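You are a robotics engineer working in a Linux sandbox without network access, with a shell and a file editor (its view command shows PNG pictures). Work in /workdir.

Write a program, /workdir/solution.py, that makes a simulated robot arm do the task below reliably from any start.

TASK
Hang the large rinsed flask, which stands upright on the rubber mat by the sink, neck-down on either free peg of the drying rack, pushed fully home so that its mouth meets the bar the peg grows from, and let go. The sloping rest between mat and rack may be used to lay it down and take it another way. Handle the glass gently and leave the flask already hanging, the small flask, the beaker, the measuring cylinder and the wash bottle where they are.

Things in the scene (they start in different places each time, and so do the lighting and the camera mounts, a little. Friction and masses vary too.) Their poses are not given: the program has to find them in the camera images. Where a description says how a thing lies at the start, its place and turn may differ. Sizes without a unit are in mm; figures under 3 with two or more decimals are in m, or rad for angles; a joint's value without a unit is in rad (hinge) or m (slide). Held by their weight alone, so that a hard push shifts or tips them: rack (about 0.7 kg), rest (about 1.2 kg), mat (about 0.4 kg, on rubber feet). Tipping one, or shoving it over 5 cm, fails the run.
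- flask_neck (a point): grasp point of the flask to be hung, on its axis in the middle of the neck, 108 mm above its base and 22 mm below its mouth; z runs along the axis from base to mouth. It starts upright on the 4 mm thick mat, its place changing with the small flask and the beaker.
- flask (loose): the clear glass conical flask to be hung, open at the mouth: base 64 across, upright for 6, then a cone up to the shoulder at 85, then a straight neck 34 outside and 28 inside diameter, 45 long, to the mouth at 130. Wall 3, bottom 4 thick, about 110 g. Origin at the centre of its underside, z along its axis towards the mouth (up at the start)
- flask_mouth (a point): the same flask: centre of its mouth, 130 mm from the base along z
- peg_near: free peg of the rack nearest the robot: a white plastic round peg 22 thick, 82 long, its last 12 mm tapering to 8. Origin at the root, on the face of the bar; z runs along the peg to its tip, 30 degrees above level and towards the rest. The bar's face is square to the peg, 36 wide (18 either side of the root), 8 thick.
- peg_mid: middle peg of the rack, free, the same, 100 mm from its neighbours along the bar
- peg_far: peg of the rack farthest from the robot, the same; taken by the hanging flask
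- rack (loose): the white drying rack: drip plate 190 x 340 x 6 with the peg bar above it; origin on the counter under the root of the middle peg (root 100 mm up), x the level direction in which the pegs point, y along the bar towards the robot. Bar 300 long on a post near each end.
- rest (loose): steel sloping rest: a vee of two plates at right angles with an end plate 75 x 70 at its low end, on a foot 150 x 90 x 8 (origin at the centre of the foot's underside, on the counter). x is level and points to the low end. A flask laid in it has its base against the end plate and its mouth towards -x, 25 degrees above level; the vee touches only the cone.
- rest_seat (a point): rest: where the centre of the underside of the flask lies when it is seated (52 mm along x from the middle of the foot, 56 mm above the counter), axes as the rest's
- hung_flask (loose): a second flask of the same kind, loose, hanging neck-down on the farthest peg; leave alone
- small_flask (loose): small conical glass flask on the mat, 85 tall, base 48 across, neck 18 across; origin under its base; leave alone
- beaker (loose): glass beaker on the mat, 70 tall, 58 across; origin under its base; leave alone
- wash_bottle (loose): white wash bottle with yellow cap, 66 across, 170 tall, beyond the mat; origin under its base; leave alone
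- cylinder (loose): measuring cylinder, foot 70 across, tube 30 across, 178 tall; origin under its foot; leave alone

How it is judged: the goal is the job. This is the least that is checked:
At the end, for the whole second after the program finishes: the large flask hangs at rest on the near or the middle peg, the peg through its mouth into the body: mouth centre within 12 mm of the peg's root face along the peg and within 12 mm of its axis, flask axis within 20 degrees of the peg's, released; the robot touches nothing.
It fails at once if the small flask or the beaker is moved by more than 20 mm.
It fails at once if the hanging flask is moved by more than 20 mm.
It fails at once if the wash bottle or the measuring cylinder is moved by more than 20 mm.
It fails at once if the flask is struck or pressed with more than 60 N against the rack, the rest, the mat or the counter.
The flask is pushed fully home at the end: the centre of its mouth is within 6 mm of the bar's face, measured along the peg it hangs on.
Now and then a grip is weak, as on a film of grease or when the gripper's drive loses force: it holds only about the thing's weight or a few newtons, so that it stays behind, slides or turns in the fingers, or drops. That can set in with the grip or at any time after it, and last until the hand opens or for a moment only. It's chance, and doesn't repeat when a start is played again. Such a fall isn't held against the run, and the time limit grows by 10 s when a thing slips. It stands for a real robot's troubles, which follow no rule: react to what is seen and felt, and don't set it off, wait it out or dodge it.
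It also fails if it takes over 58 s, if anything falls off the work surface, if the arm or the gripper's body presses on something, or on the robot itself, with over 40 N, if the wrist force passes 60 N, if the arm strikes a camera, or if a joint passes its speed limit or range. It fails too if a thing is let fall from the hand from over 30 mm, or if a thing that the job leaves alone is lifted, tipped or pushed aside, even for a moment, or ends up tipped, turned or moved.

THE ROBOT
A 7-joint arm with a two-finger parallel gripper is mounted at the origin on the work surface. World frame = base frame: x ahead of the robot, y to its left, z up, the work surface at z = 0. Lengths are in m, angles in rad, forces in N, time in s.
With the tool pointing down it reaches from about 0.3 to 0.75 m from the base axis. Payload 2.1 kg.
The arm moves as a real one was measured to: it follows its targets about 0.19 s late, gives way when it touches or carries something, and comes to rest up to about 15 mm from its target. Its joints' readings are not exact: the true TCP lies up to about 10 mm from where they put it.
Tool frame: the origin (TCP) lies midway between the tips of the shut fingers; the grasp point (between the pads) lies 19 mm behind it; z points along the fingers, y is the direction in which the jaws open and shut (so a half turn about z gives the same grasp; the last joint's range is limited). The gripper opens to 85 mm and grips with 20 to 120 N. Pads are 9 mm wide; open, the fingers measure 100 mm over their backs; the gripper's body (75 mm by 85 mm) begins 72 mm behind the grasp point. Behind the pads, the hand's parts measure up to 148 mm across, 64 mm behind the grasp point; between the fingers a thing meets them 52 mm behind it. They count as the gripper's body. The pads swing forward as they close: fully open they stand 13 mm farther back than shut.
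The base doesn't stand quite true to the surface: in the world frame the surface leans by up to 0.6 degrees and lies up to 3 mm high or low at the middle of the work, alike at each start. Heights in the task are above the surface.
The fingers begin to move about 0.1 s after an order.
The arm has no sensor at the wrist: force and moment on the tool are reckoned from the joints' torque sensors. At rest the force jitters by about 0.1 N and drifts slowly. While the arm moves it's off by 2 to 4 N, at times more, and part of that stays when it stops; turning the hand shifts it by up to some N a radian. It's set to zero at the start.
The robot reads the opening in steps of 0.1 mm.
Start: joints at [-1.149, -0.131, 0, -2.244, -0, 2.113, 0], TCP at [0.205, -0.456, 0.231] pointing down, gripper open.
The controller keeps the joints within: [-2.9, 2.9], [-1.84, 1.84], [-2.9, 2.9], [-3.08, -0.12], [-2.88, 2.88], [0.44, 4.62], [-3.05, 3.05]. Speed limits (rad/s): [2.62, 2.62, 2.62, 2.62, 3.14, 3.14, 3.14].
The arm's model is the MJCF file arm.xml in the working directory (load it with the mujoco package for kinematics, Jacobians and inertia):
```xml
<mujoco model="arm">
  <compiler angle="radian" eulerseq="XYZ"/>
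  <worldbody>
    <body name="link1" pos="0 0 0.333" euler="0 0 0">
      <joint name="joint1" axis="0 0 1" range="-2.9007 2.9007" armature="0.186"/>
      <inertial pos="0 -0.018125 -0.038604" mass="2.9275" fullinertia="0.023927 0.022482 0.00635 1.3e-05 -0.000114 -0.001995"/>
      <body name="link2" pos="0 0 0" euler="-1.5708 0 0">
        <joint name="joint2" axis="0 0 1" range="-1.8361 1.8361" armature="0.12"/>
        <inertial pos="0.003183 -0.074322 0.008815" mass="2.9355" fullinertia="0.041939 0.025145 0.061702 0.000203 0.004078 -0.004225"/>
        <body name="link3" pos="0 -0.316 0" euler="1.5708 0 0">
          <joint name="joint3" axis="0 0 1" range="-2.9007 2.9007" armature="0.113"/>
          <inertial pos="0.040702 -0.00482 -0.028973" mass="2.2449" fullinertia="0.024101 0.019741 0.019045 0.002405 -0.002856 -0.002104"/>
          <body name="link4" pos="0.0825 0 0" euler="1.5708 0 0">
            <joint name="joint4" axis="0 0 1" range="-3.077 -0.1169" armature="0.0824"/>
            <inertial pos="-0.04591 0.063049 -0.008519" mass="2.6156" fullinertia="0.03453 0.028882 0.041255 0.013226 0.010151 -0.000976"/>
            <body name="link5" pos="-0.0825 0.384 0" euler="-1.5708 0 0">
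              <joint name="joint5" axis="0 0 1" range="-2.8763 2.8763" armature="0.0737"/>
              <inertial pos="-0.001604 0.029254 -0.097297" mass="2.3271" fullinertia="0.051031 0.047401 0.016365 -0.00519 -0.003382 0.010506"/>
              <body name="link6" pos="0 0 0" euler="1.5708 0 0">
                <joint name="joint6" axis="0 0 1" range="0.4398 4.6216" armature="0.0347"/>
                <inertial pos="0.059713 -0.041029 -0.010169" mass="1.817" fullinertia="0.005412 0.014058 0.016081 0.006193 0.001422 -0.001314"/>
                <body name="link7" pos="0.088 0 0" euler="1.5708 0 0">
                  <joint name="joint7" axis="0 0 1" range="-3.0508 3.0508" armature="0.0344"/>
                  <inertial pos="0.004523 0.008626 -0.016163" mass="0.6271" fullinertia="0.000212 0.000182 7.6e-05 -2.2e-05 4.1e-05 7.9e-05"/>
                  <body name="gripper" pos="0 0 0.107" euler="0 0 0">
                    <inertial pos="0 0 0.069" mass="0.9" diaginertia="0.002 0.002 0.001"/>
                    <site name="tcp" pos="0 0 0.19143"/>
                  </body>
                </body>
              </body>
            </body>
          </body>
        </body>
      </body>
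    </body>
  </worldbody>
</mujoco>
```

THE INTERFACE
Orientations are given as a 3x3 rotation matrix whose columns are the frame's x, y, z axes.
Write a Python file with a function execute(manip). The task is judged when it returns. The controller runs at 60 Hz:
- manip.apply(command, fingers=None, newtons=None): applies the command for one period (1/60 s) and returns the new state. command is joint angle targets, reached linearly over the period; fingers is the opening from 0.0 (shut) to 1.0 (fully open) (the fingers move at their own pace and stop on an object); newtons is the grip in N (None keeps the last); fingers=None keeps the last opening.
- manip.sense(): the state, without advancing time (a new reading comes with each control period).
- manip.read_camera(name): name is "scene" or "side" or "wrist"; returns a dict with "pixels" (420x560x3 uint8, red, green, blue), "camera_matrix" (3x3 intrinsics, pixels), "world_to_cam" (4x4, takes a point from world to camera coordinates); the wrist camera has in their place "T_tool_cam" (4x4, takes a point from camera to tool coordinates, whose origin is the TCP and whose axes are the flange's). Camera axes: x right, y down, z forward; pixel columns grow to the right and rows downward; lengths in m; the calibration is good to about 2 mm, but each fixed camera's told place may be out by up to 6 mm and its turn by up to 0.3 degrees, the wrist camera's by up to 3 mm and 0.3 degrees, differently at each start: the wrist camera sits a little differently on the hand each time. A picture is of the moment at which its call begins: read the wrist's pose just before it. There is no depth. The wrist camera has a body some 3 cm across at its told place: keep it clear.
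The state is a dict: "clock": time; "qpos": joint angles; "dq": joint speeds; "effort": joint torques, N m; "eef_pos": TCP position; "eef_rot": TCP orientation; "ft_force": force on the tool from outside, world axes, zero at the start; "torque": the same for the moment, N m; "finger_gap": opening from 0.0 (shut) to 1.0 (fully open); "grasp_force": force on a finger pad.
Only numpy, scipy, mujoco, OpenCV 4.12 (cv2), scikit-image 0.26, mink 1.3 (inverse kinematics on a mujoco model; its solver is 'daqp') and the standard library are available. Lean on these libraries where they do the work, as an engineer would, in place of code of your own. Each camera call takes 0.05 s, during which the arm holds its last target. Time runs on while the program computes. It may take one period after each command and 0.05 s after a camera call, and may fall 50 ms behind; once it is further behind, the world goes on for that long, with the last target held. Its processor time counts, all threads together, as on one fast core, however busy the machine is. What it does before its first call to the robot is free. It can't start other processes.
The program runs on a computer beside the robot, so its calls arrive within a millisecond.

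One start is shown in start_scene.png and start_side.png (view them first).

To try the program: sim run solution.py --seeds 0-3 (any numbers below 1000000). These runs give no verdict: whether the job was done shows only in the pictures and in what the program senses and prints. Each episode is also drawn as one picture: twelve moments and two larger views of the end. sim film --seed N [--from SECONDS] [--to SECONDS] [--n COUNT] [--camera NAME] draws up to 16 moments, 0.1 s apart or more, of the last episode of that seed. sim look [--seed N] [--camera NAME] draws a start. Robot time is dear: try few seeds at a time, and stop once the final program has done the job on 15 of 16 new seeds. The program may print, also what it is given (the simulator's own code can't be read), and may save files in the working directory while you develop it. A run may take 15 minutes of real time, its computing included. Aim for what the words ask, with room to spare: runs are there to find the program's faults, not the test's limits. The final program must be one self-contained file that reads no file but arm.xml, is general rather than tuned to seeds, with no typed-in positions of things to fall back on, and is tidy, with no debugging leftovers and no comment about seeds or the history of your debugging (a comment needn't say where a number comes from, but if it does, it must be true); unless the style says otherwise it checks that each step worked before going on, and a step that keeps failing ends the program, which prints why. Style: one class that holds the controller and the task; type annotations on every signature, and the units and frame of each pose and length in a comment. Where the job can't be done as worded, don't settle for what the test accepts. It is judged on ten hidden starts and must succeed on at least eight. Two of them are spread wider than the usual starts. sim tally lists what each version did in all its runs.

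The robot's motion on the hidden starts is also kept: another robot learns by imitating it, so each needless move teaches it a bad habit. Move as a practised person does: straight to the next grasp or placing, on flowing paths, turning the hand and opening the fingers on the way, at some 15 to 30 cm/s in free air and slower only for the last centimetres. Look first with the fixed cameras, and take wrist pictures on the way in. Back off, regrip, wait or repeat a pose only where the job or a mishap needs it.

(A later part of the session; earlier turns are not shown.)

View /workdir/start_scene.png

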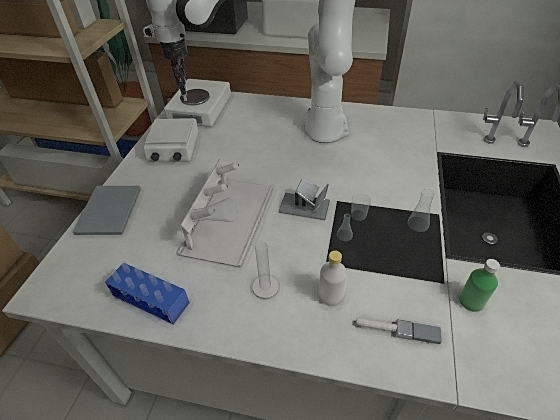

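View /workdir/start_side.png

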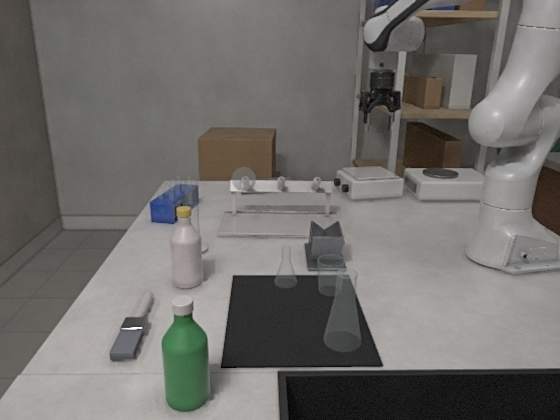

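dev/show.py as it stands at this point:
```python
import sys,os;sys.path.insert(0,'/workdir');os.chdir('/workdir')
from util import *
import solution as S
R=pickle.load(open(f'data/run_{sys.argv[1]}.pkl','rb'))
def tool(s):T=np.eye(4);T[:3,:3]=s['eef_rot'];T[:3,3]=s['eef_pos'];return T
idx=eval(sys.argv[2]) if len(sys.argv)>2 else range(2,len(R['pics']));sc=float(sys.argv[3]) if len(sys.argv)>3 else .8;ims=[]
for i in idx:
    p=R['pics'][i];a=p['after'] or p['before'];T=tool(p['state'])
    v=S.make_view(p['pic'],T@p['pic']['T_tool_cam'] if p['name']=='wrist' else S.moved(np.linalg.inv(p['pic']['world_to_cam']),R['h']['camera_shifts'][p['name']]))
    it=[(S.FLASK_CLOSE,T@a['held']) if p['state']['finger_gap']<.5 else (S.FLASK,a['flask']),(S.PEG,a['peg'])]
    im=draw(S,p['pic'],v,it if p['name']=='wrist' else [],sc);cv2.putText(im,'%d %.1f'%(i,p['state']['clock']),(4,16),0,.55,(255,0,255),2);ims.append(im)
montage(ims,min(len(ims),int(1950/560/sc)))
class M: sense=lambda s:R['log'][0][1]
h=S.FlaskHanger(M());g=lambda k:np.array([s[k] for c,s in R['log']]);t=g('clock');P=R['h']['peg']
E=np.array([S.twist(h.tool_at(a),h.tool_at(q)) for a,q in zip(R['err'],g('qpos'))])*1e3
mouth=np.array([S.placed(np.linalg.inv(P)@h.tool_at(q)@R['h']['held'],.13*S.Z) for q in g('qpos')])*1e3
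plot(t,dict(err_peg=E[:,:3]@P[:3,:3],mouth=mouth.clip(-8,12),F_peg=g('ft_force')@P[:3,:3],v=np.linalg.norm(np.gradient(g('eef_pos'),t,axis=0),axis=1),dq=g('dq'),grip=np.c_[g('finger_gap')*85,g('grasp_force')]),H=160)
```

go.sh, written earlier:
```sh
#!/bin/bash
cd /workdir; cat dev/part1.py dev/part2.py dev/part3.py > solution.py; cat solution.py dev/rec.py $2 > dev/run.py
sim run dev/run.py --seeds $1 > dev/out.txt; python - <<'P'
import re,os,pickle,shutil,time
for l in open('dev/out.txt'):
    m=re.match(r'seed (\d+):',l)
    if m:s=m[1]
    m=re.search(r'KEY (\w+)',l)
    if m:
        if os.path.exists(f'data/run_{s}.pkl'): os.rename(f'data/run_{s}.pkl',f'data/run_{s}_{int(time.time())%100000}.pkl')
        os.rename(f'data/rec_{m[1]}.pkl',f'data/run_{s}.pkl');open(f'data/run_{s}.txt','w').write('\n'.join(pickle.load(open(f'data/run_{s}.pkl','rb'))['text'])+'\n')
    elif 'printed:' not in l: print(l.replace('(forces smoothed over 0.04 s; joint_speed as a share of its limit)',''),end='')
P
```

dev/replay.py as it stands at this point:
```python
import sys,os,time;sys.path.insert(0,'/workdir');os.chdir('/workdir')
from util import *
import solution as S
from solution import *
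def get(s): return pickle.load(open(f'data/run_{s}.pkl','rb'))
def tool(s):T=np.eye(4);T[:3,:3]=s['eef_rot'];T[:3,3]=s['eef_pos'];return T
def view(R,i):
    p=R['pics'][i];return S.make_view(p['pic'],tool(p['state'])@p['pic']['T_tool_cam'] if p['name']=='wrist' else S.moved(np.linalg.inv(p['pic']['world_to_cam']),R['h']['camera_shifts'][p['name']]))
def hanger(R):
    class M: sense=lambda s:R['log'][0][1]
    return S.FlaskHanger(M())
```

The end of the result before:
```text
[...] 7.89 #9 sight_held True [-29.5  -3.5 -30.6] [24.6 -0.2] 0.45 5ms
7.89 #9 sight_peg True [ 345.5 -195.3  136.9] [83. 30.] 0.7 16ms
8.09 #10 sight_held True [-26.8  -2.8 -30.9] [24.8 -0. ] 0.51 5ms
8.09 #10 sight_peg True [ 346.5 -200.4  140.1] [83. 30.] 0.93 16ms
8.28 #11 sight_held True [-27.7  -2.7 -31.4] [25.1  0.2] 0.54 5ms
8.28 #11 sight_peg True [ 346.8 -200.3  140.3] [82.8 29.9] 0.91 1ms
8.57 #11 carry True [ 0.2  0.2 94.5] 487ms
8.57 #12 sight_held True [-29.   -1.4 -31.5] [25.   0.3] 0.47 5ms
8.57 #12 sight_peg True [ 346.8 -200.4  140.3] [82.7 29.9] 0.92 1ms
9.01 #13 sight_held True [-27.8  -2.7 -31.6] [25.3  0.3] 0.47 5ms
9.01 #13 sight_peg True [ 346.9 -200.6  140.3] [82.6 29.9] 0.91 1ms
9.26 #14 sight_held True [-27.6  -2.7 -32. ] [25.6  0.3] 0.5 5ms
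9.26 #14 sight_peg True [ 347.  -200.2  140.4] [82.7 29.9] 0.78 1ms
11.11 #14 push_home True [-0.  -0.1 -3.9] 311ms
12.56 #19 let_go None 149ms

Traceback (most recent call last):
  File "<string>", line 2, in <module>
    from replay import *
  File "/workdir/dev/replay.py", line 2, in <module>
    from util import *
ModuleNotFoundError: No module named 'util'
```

```bash
cd /workdir/dev; sed -i "s#sys.path.insert(0,'/workdir')#sys.path[:0]=['/workdir','/workdir/dev']#" replay.py; sim tally | tail -3; python -c "
from replay import *
ims=[]
for s,ii in ((1,(5,6,7,8)),(3,(5,6,8,9)),(4,(5,8,9,12))):
  R=get(s)
  for i in ii:
    p=R['pics'][i];ims.append(draw(S,p['pic'],view(R,i),[(FLASK_CLOSE,tool(p['state'])@p['after']['held'])],2,(180,420,150,380)))
montage(ims,4,'pics/w.png')
"; python show.py 2 "[9,10,11,12,15,17]" 1.1
```

View /workdir/pics/w.png

View /workdir/pics/z.png

```text
version 5, dev/run.py: 1 runs, on seeds 0; peak wrist force 2 N, highest fall 2 mm, largest shift of a thing to be left alone 0 mm
version 6, dev/run.py: 4 runs, on seeds 1-4; peak wrist force 10 N, highest fall 148 mm, largest shift of a thing to be left alone 10 mm
The program as it stands hasn't run.
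```

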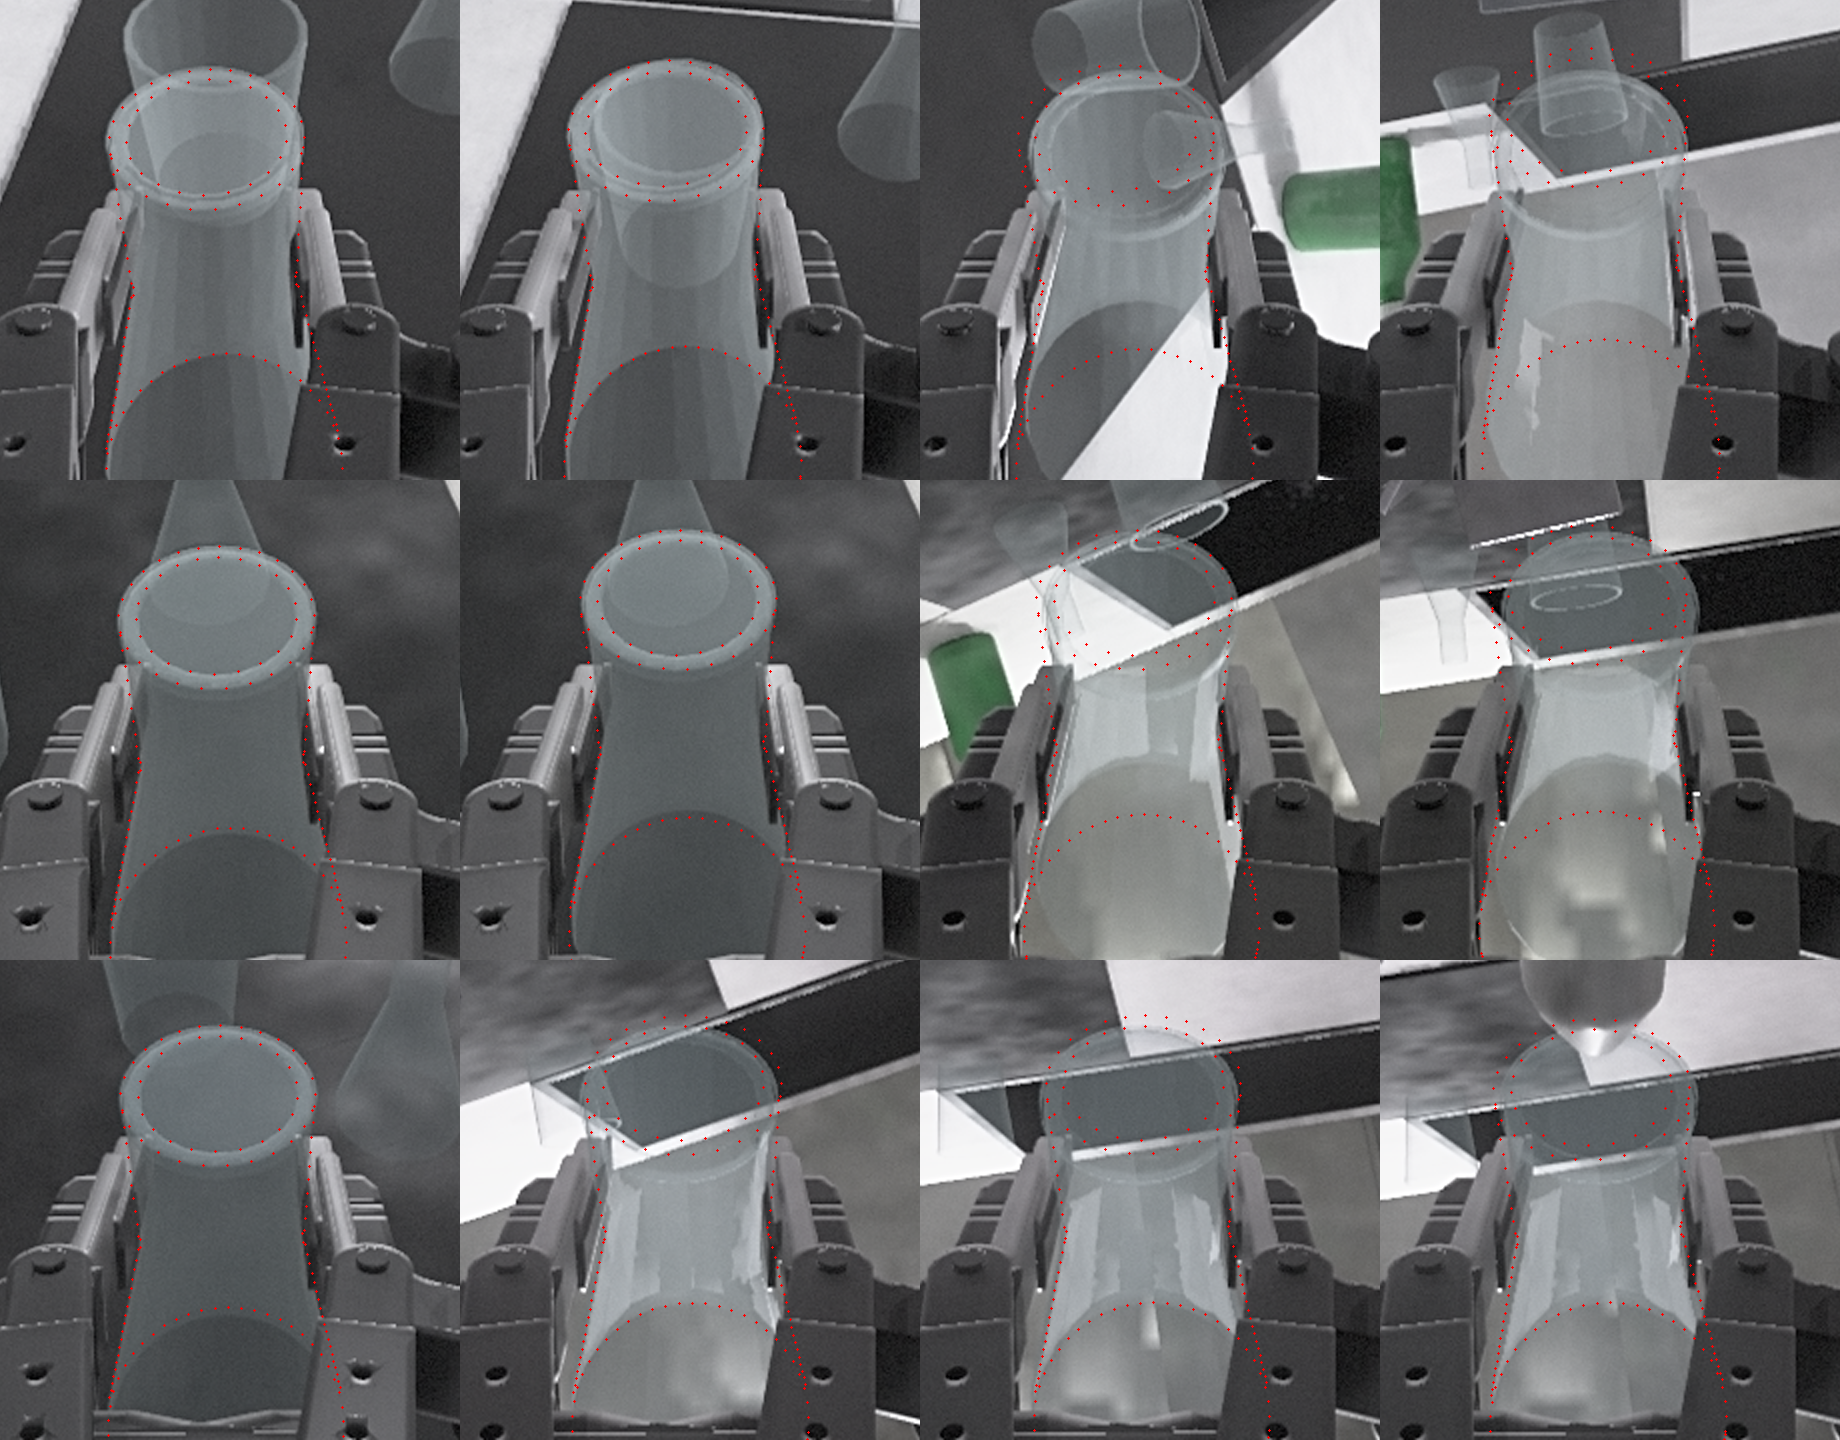

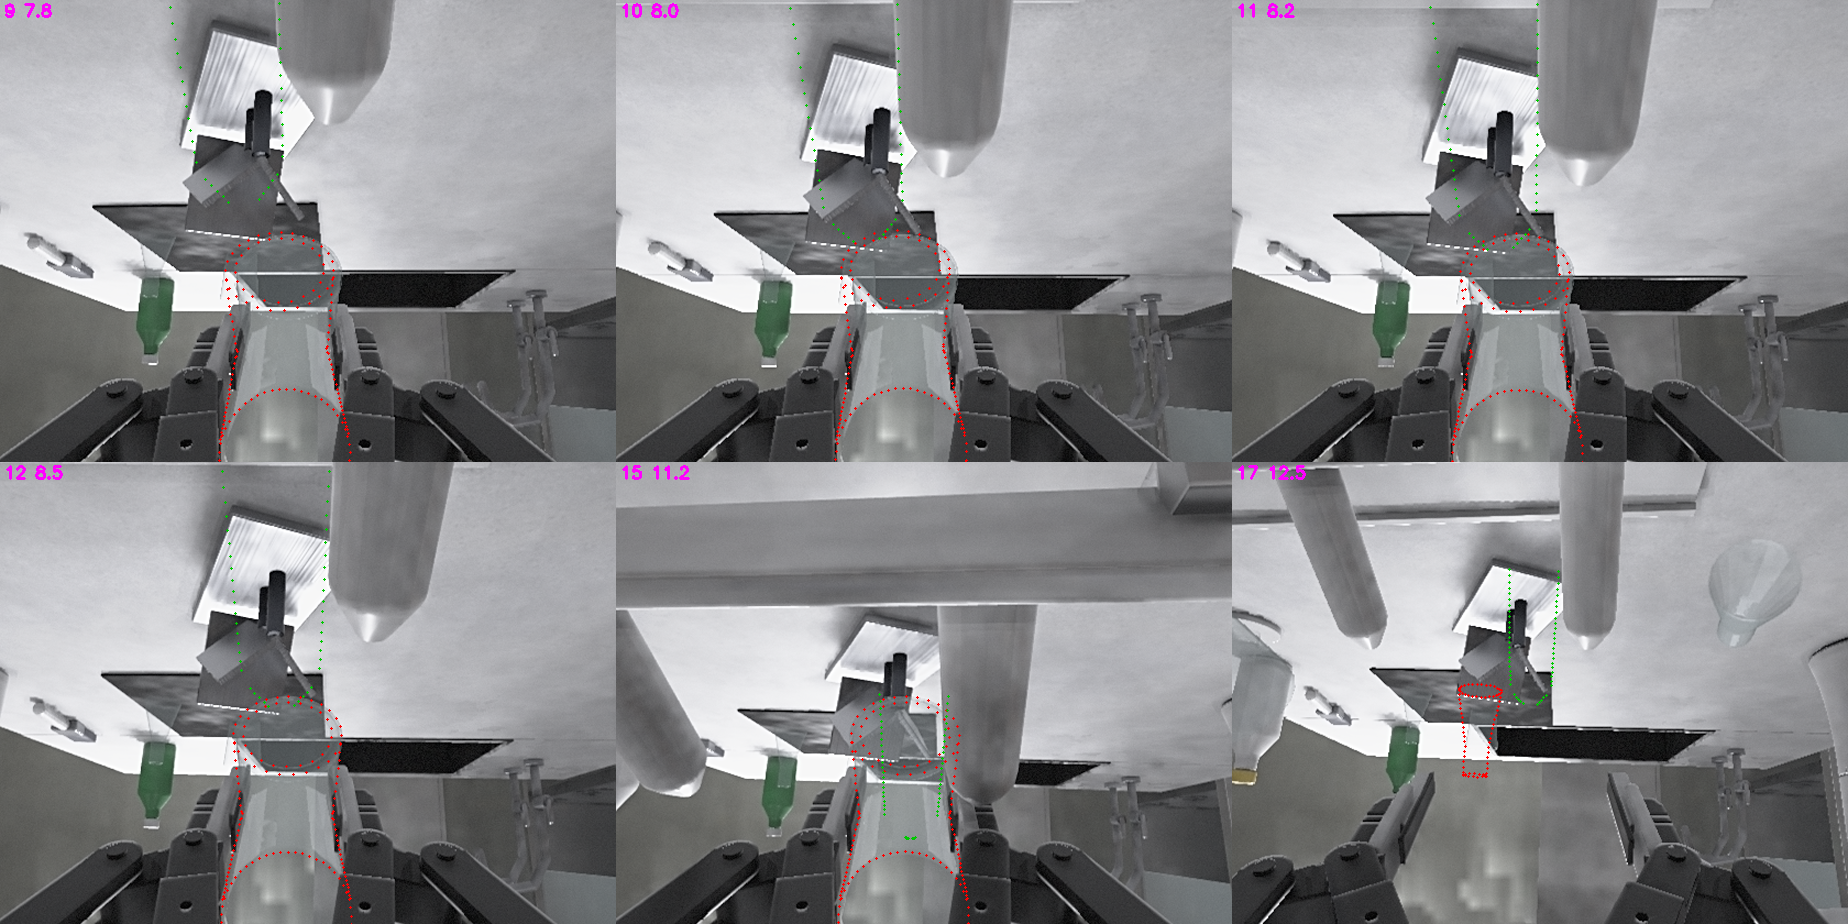

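```bash
cd /workdir/dev; python -c "
from replay import *
ims=[];P={}
tt=np.arange(4.5,9,1/60)
for s,ii in ((1,(8,9,10,12)),(3,(7,10,11,13))):
  R=get(s)
  for i in ii:
    p=R['pics'][i];ims.append(draw(S,p['pic'],view(R,i),[],2,(180,420,150,380)))
for s in (1,3,2,4):
  R=get(s);g=lambda k:np.array([x[k] for c,x in R['log']]);t=g('clock')
  P[str(s)]=np.c_[np.interp(tt,t,g('finger_gap')*85).clip(27,35),np.interp(tt,t,g('grasp_force')/2).clip(25,35)]
plot(tt,P,H=130,W=1000)
montage(ims,4,'pics/w.png')
"
```

View /workdir/pics/w.png

View /workdir/pics/p.png

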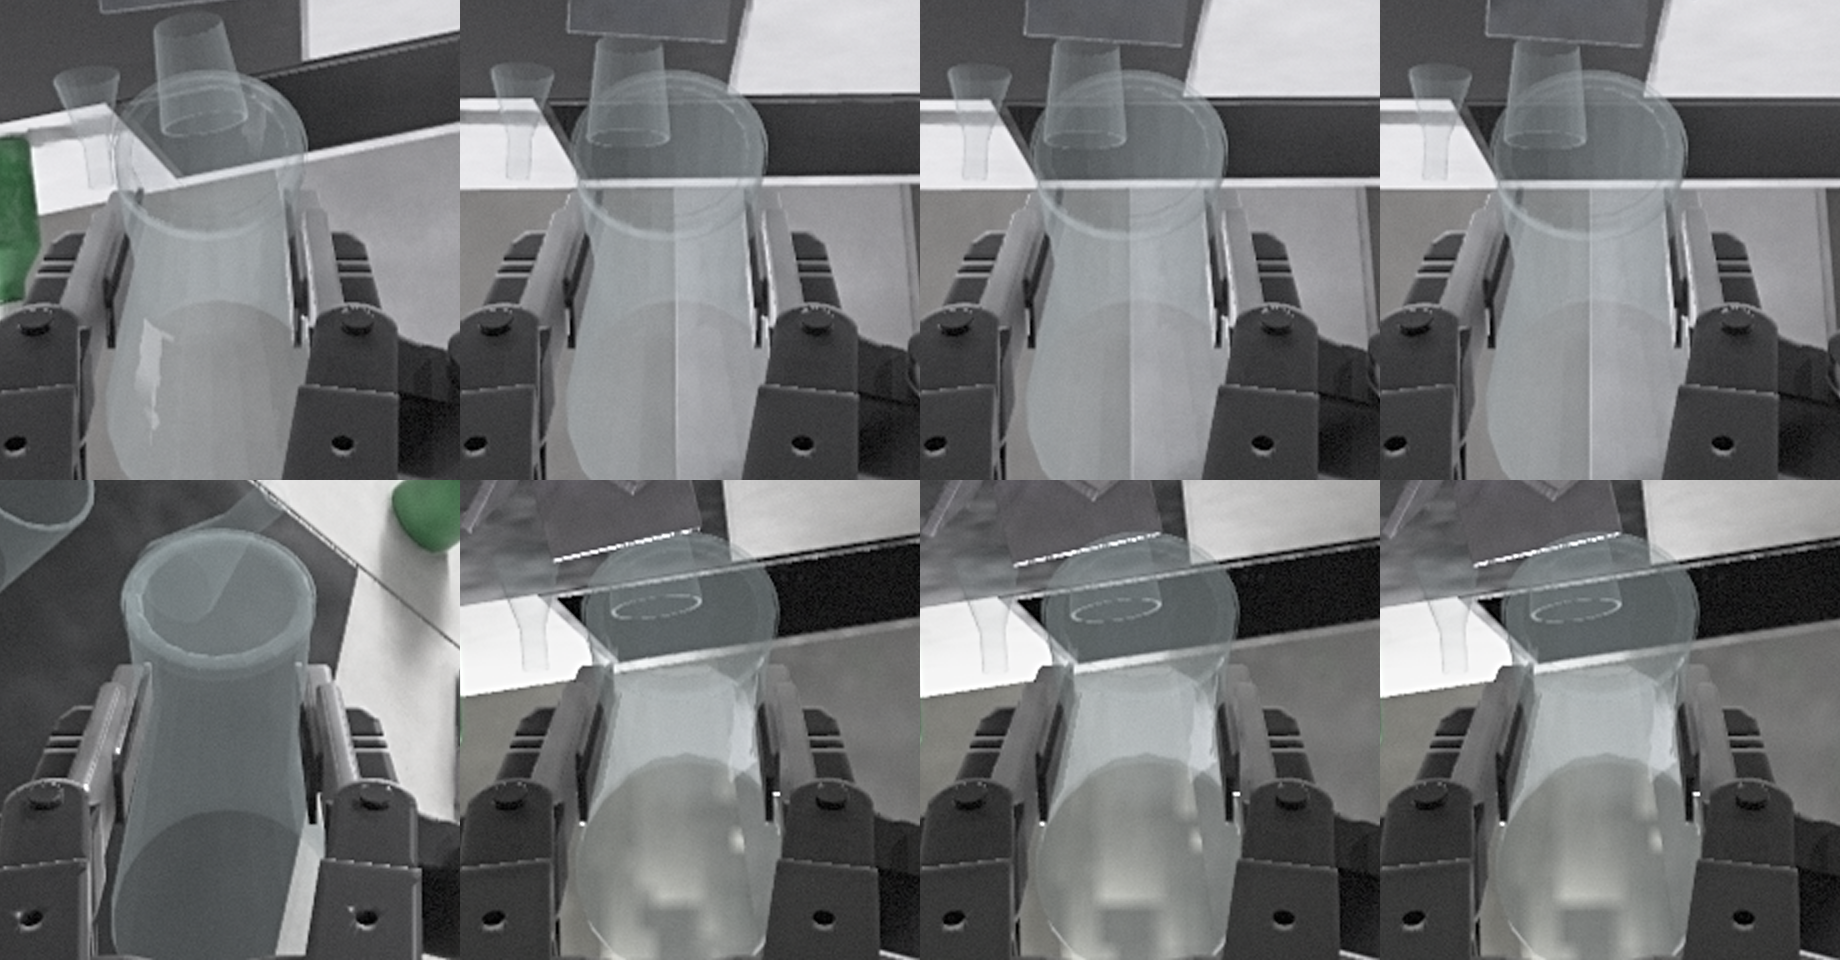

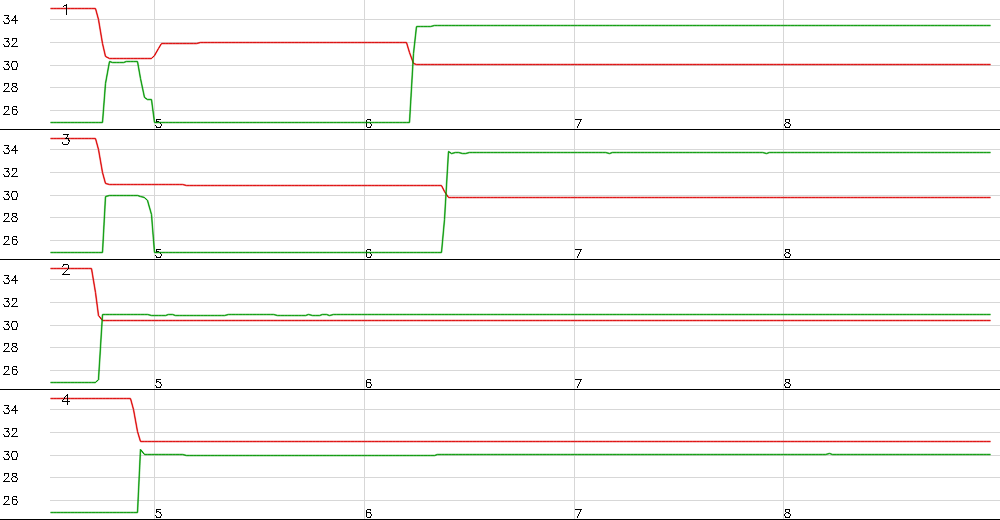

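```bash
cd /workdir/dev; python -c "
from replay import *
for s in (1,3):
  R=get(s);last=None
  for c,x in R['log']:
    k=(round(x['finger_gap']*85,1),round(x['grasp_force']))
    if 4.7<x['clock']<7 and k!=last: print('%.2f %.1f %.1f z%.1f q7 %.2f'%(x['clock'],k[0],x['grasp_force'],x['eef_pos'][2]*1e3,x['qpos'][6]),end=' | ')
    last=k
  print()
"; ./go.sh 1,3; python -c "
from replay import *
for s in (1,3):
  R=get(s);last=None
  for c,x in R['log']:
    k=(round(x['finger_gap']*85,1),round(x['grasp_force']))
    if 4.7<x['clock']<7 and k!=last: print('%.2f %.1f %.1f z%.1f q7 %.2f'%(x['clock'],k[0],x['grasp_force'],x['eef_pos'][2]*1e3,x['qpos'][6]),end=' | ')
    last=k
  print()
"
```

```text
4.71 37.7 0.0 z100.5 q7 0.52 | 4.72 35.2 0.0 z100.5 q7 0.52 | 4.74 32.9 12.5 z100.5 q7 0.52 | 4.76 30.9 52.8 z100.5 q7 0.52 | 4.78 30.6 60.7 z100.6 q7 0.52 | 4.79 30.6 60.5 z100.7 q7 0.52 | 4.81 30.6 60.5 z100.7 q7 0.52 | 4.94 30.6 54.7 z100.7 q7 0.52 | 4.96 30.6 53.9 z100.7 q7 0.52 | 5.01 31.1 42.6 z100.7 q7 0.52 | 5.03 31.8 22.5 z100.7 q7 0.52 | 5.21 32.0 21.9 z106.8 q7 0.53 | 6.22 30.2 57.2 z182.3 q7 -0.58 | 6.24 30.0 66.8 z182.3 q7 -0.62 | 
4.71 37.7 0.0 z102.2 q7 0.56 | 4.72 35.2 0.7 z102.2 q7 0.56 | 4.74 32.9 19.3 z102.2 q7 0.56 | 4.76 31.1 59.3 z102.4 q7 0.56 | 4.78 30.9 60.1 z102.5 q7 0.56 | 4.96 30.9 59.5 z102.6 q7 0.56 | 4.99 30.9 54.7 z102.6 q7 0.56 | 5.01 30.9 40.8 z102.6 q7 0.56 | 5.03 30.9 40.4 z102.7 q7 0.56 | 5.12 30.9 42.0 z104.6 q7 0.57 | 5.14 30.8 42.9 z105.2 q7 0.57 | 5.24 30.8 43.5 z112.4 q7 0.58 | 5.28 30.8 43.5 z116.8 q7 0.59 | 5.31 30.8 43.5 z122.0 q7 0.59 | 5.34 30.8 43.5 z128.1 q7 0.60 | 5.38 30.8 43.5 z134.9 q7 0.61 | 5.51 30.8 43.5 z162.9 q7 0.62 | 5.78 30.8 43.5 z185.6 q7 0.31 | 6.36 30.8 43.5 z185.4 q7 -0.80 | 6.39 29.8 67.8 z185.6 q7 -0.87 | 6.41 29.8 67.3 z185.7 q7 -0.90 | 
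seed 1: ran (14.0 s, 0.4 s of it while the program computed)
  peaks : {'wrist_N': 2.55, 'joint_speed': 0.64}
seed 3: ran (14.02 s, 0.38 s of it while the program computed)
  peaks : {'wrist_N': 2.51, 'joint_speed': 0.64}
seed 1 drawn, picture: /workdir/pics/film_23_1.png
seed 3 drawn, picture: /workdir/pics/film_23_3.png
2 run
4.72 40.2 0.0 z100.5 q7 0.52 | 4.73 37.7 0.0 z100.5 q7 0.52 | 4.75 35.2 0.0 z100.5 q7 0.52 | 4.77 32.9 12.4 z100.5 q7 0.52 | 4.78 30.9 52.6 z100.5 q7 0.52 | 4.80 30.6 60.9 z100.6 q7 0.52 | 
4.72 40.2 0.0 z102.3 q7 0.56 | 4.73 37.7 0.0 z102.3 q7 0.56 | 4.75 35.2 0.7 z102.3 q7 0.56 | 4.77 32.9 19.3 z102.3 q7 0.56 | 4.78 31.1 59.3 z102.5 q7 0.56 | 4.80 30.9 60.1 z102.6 q7 0.56 |
```

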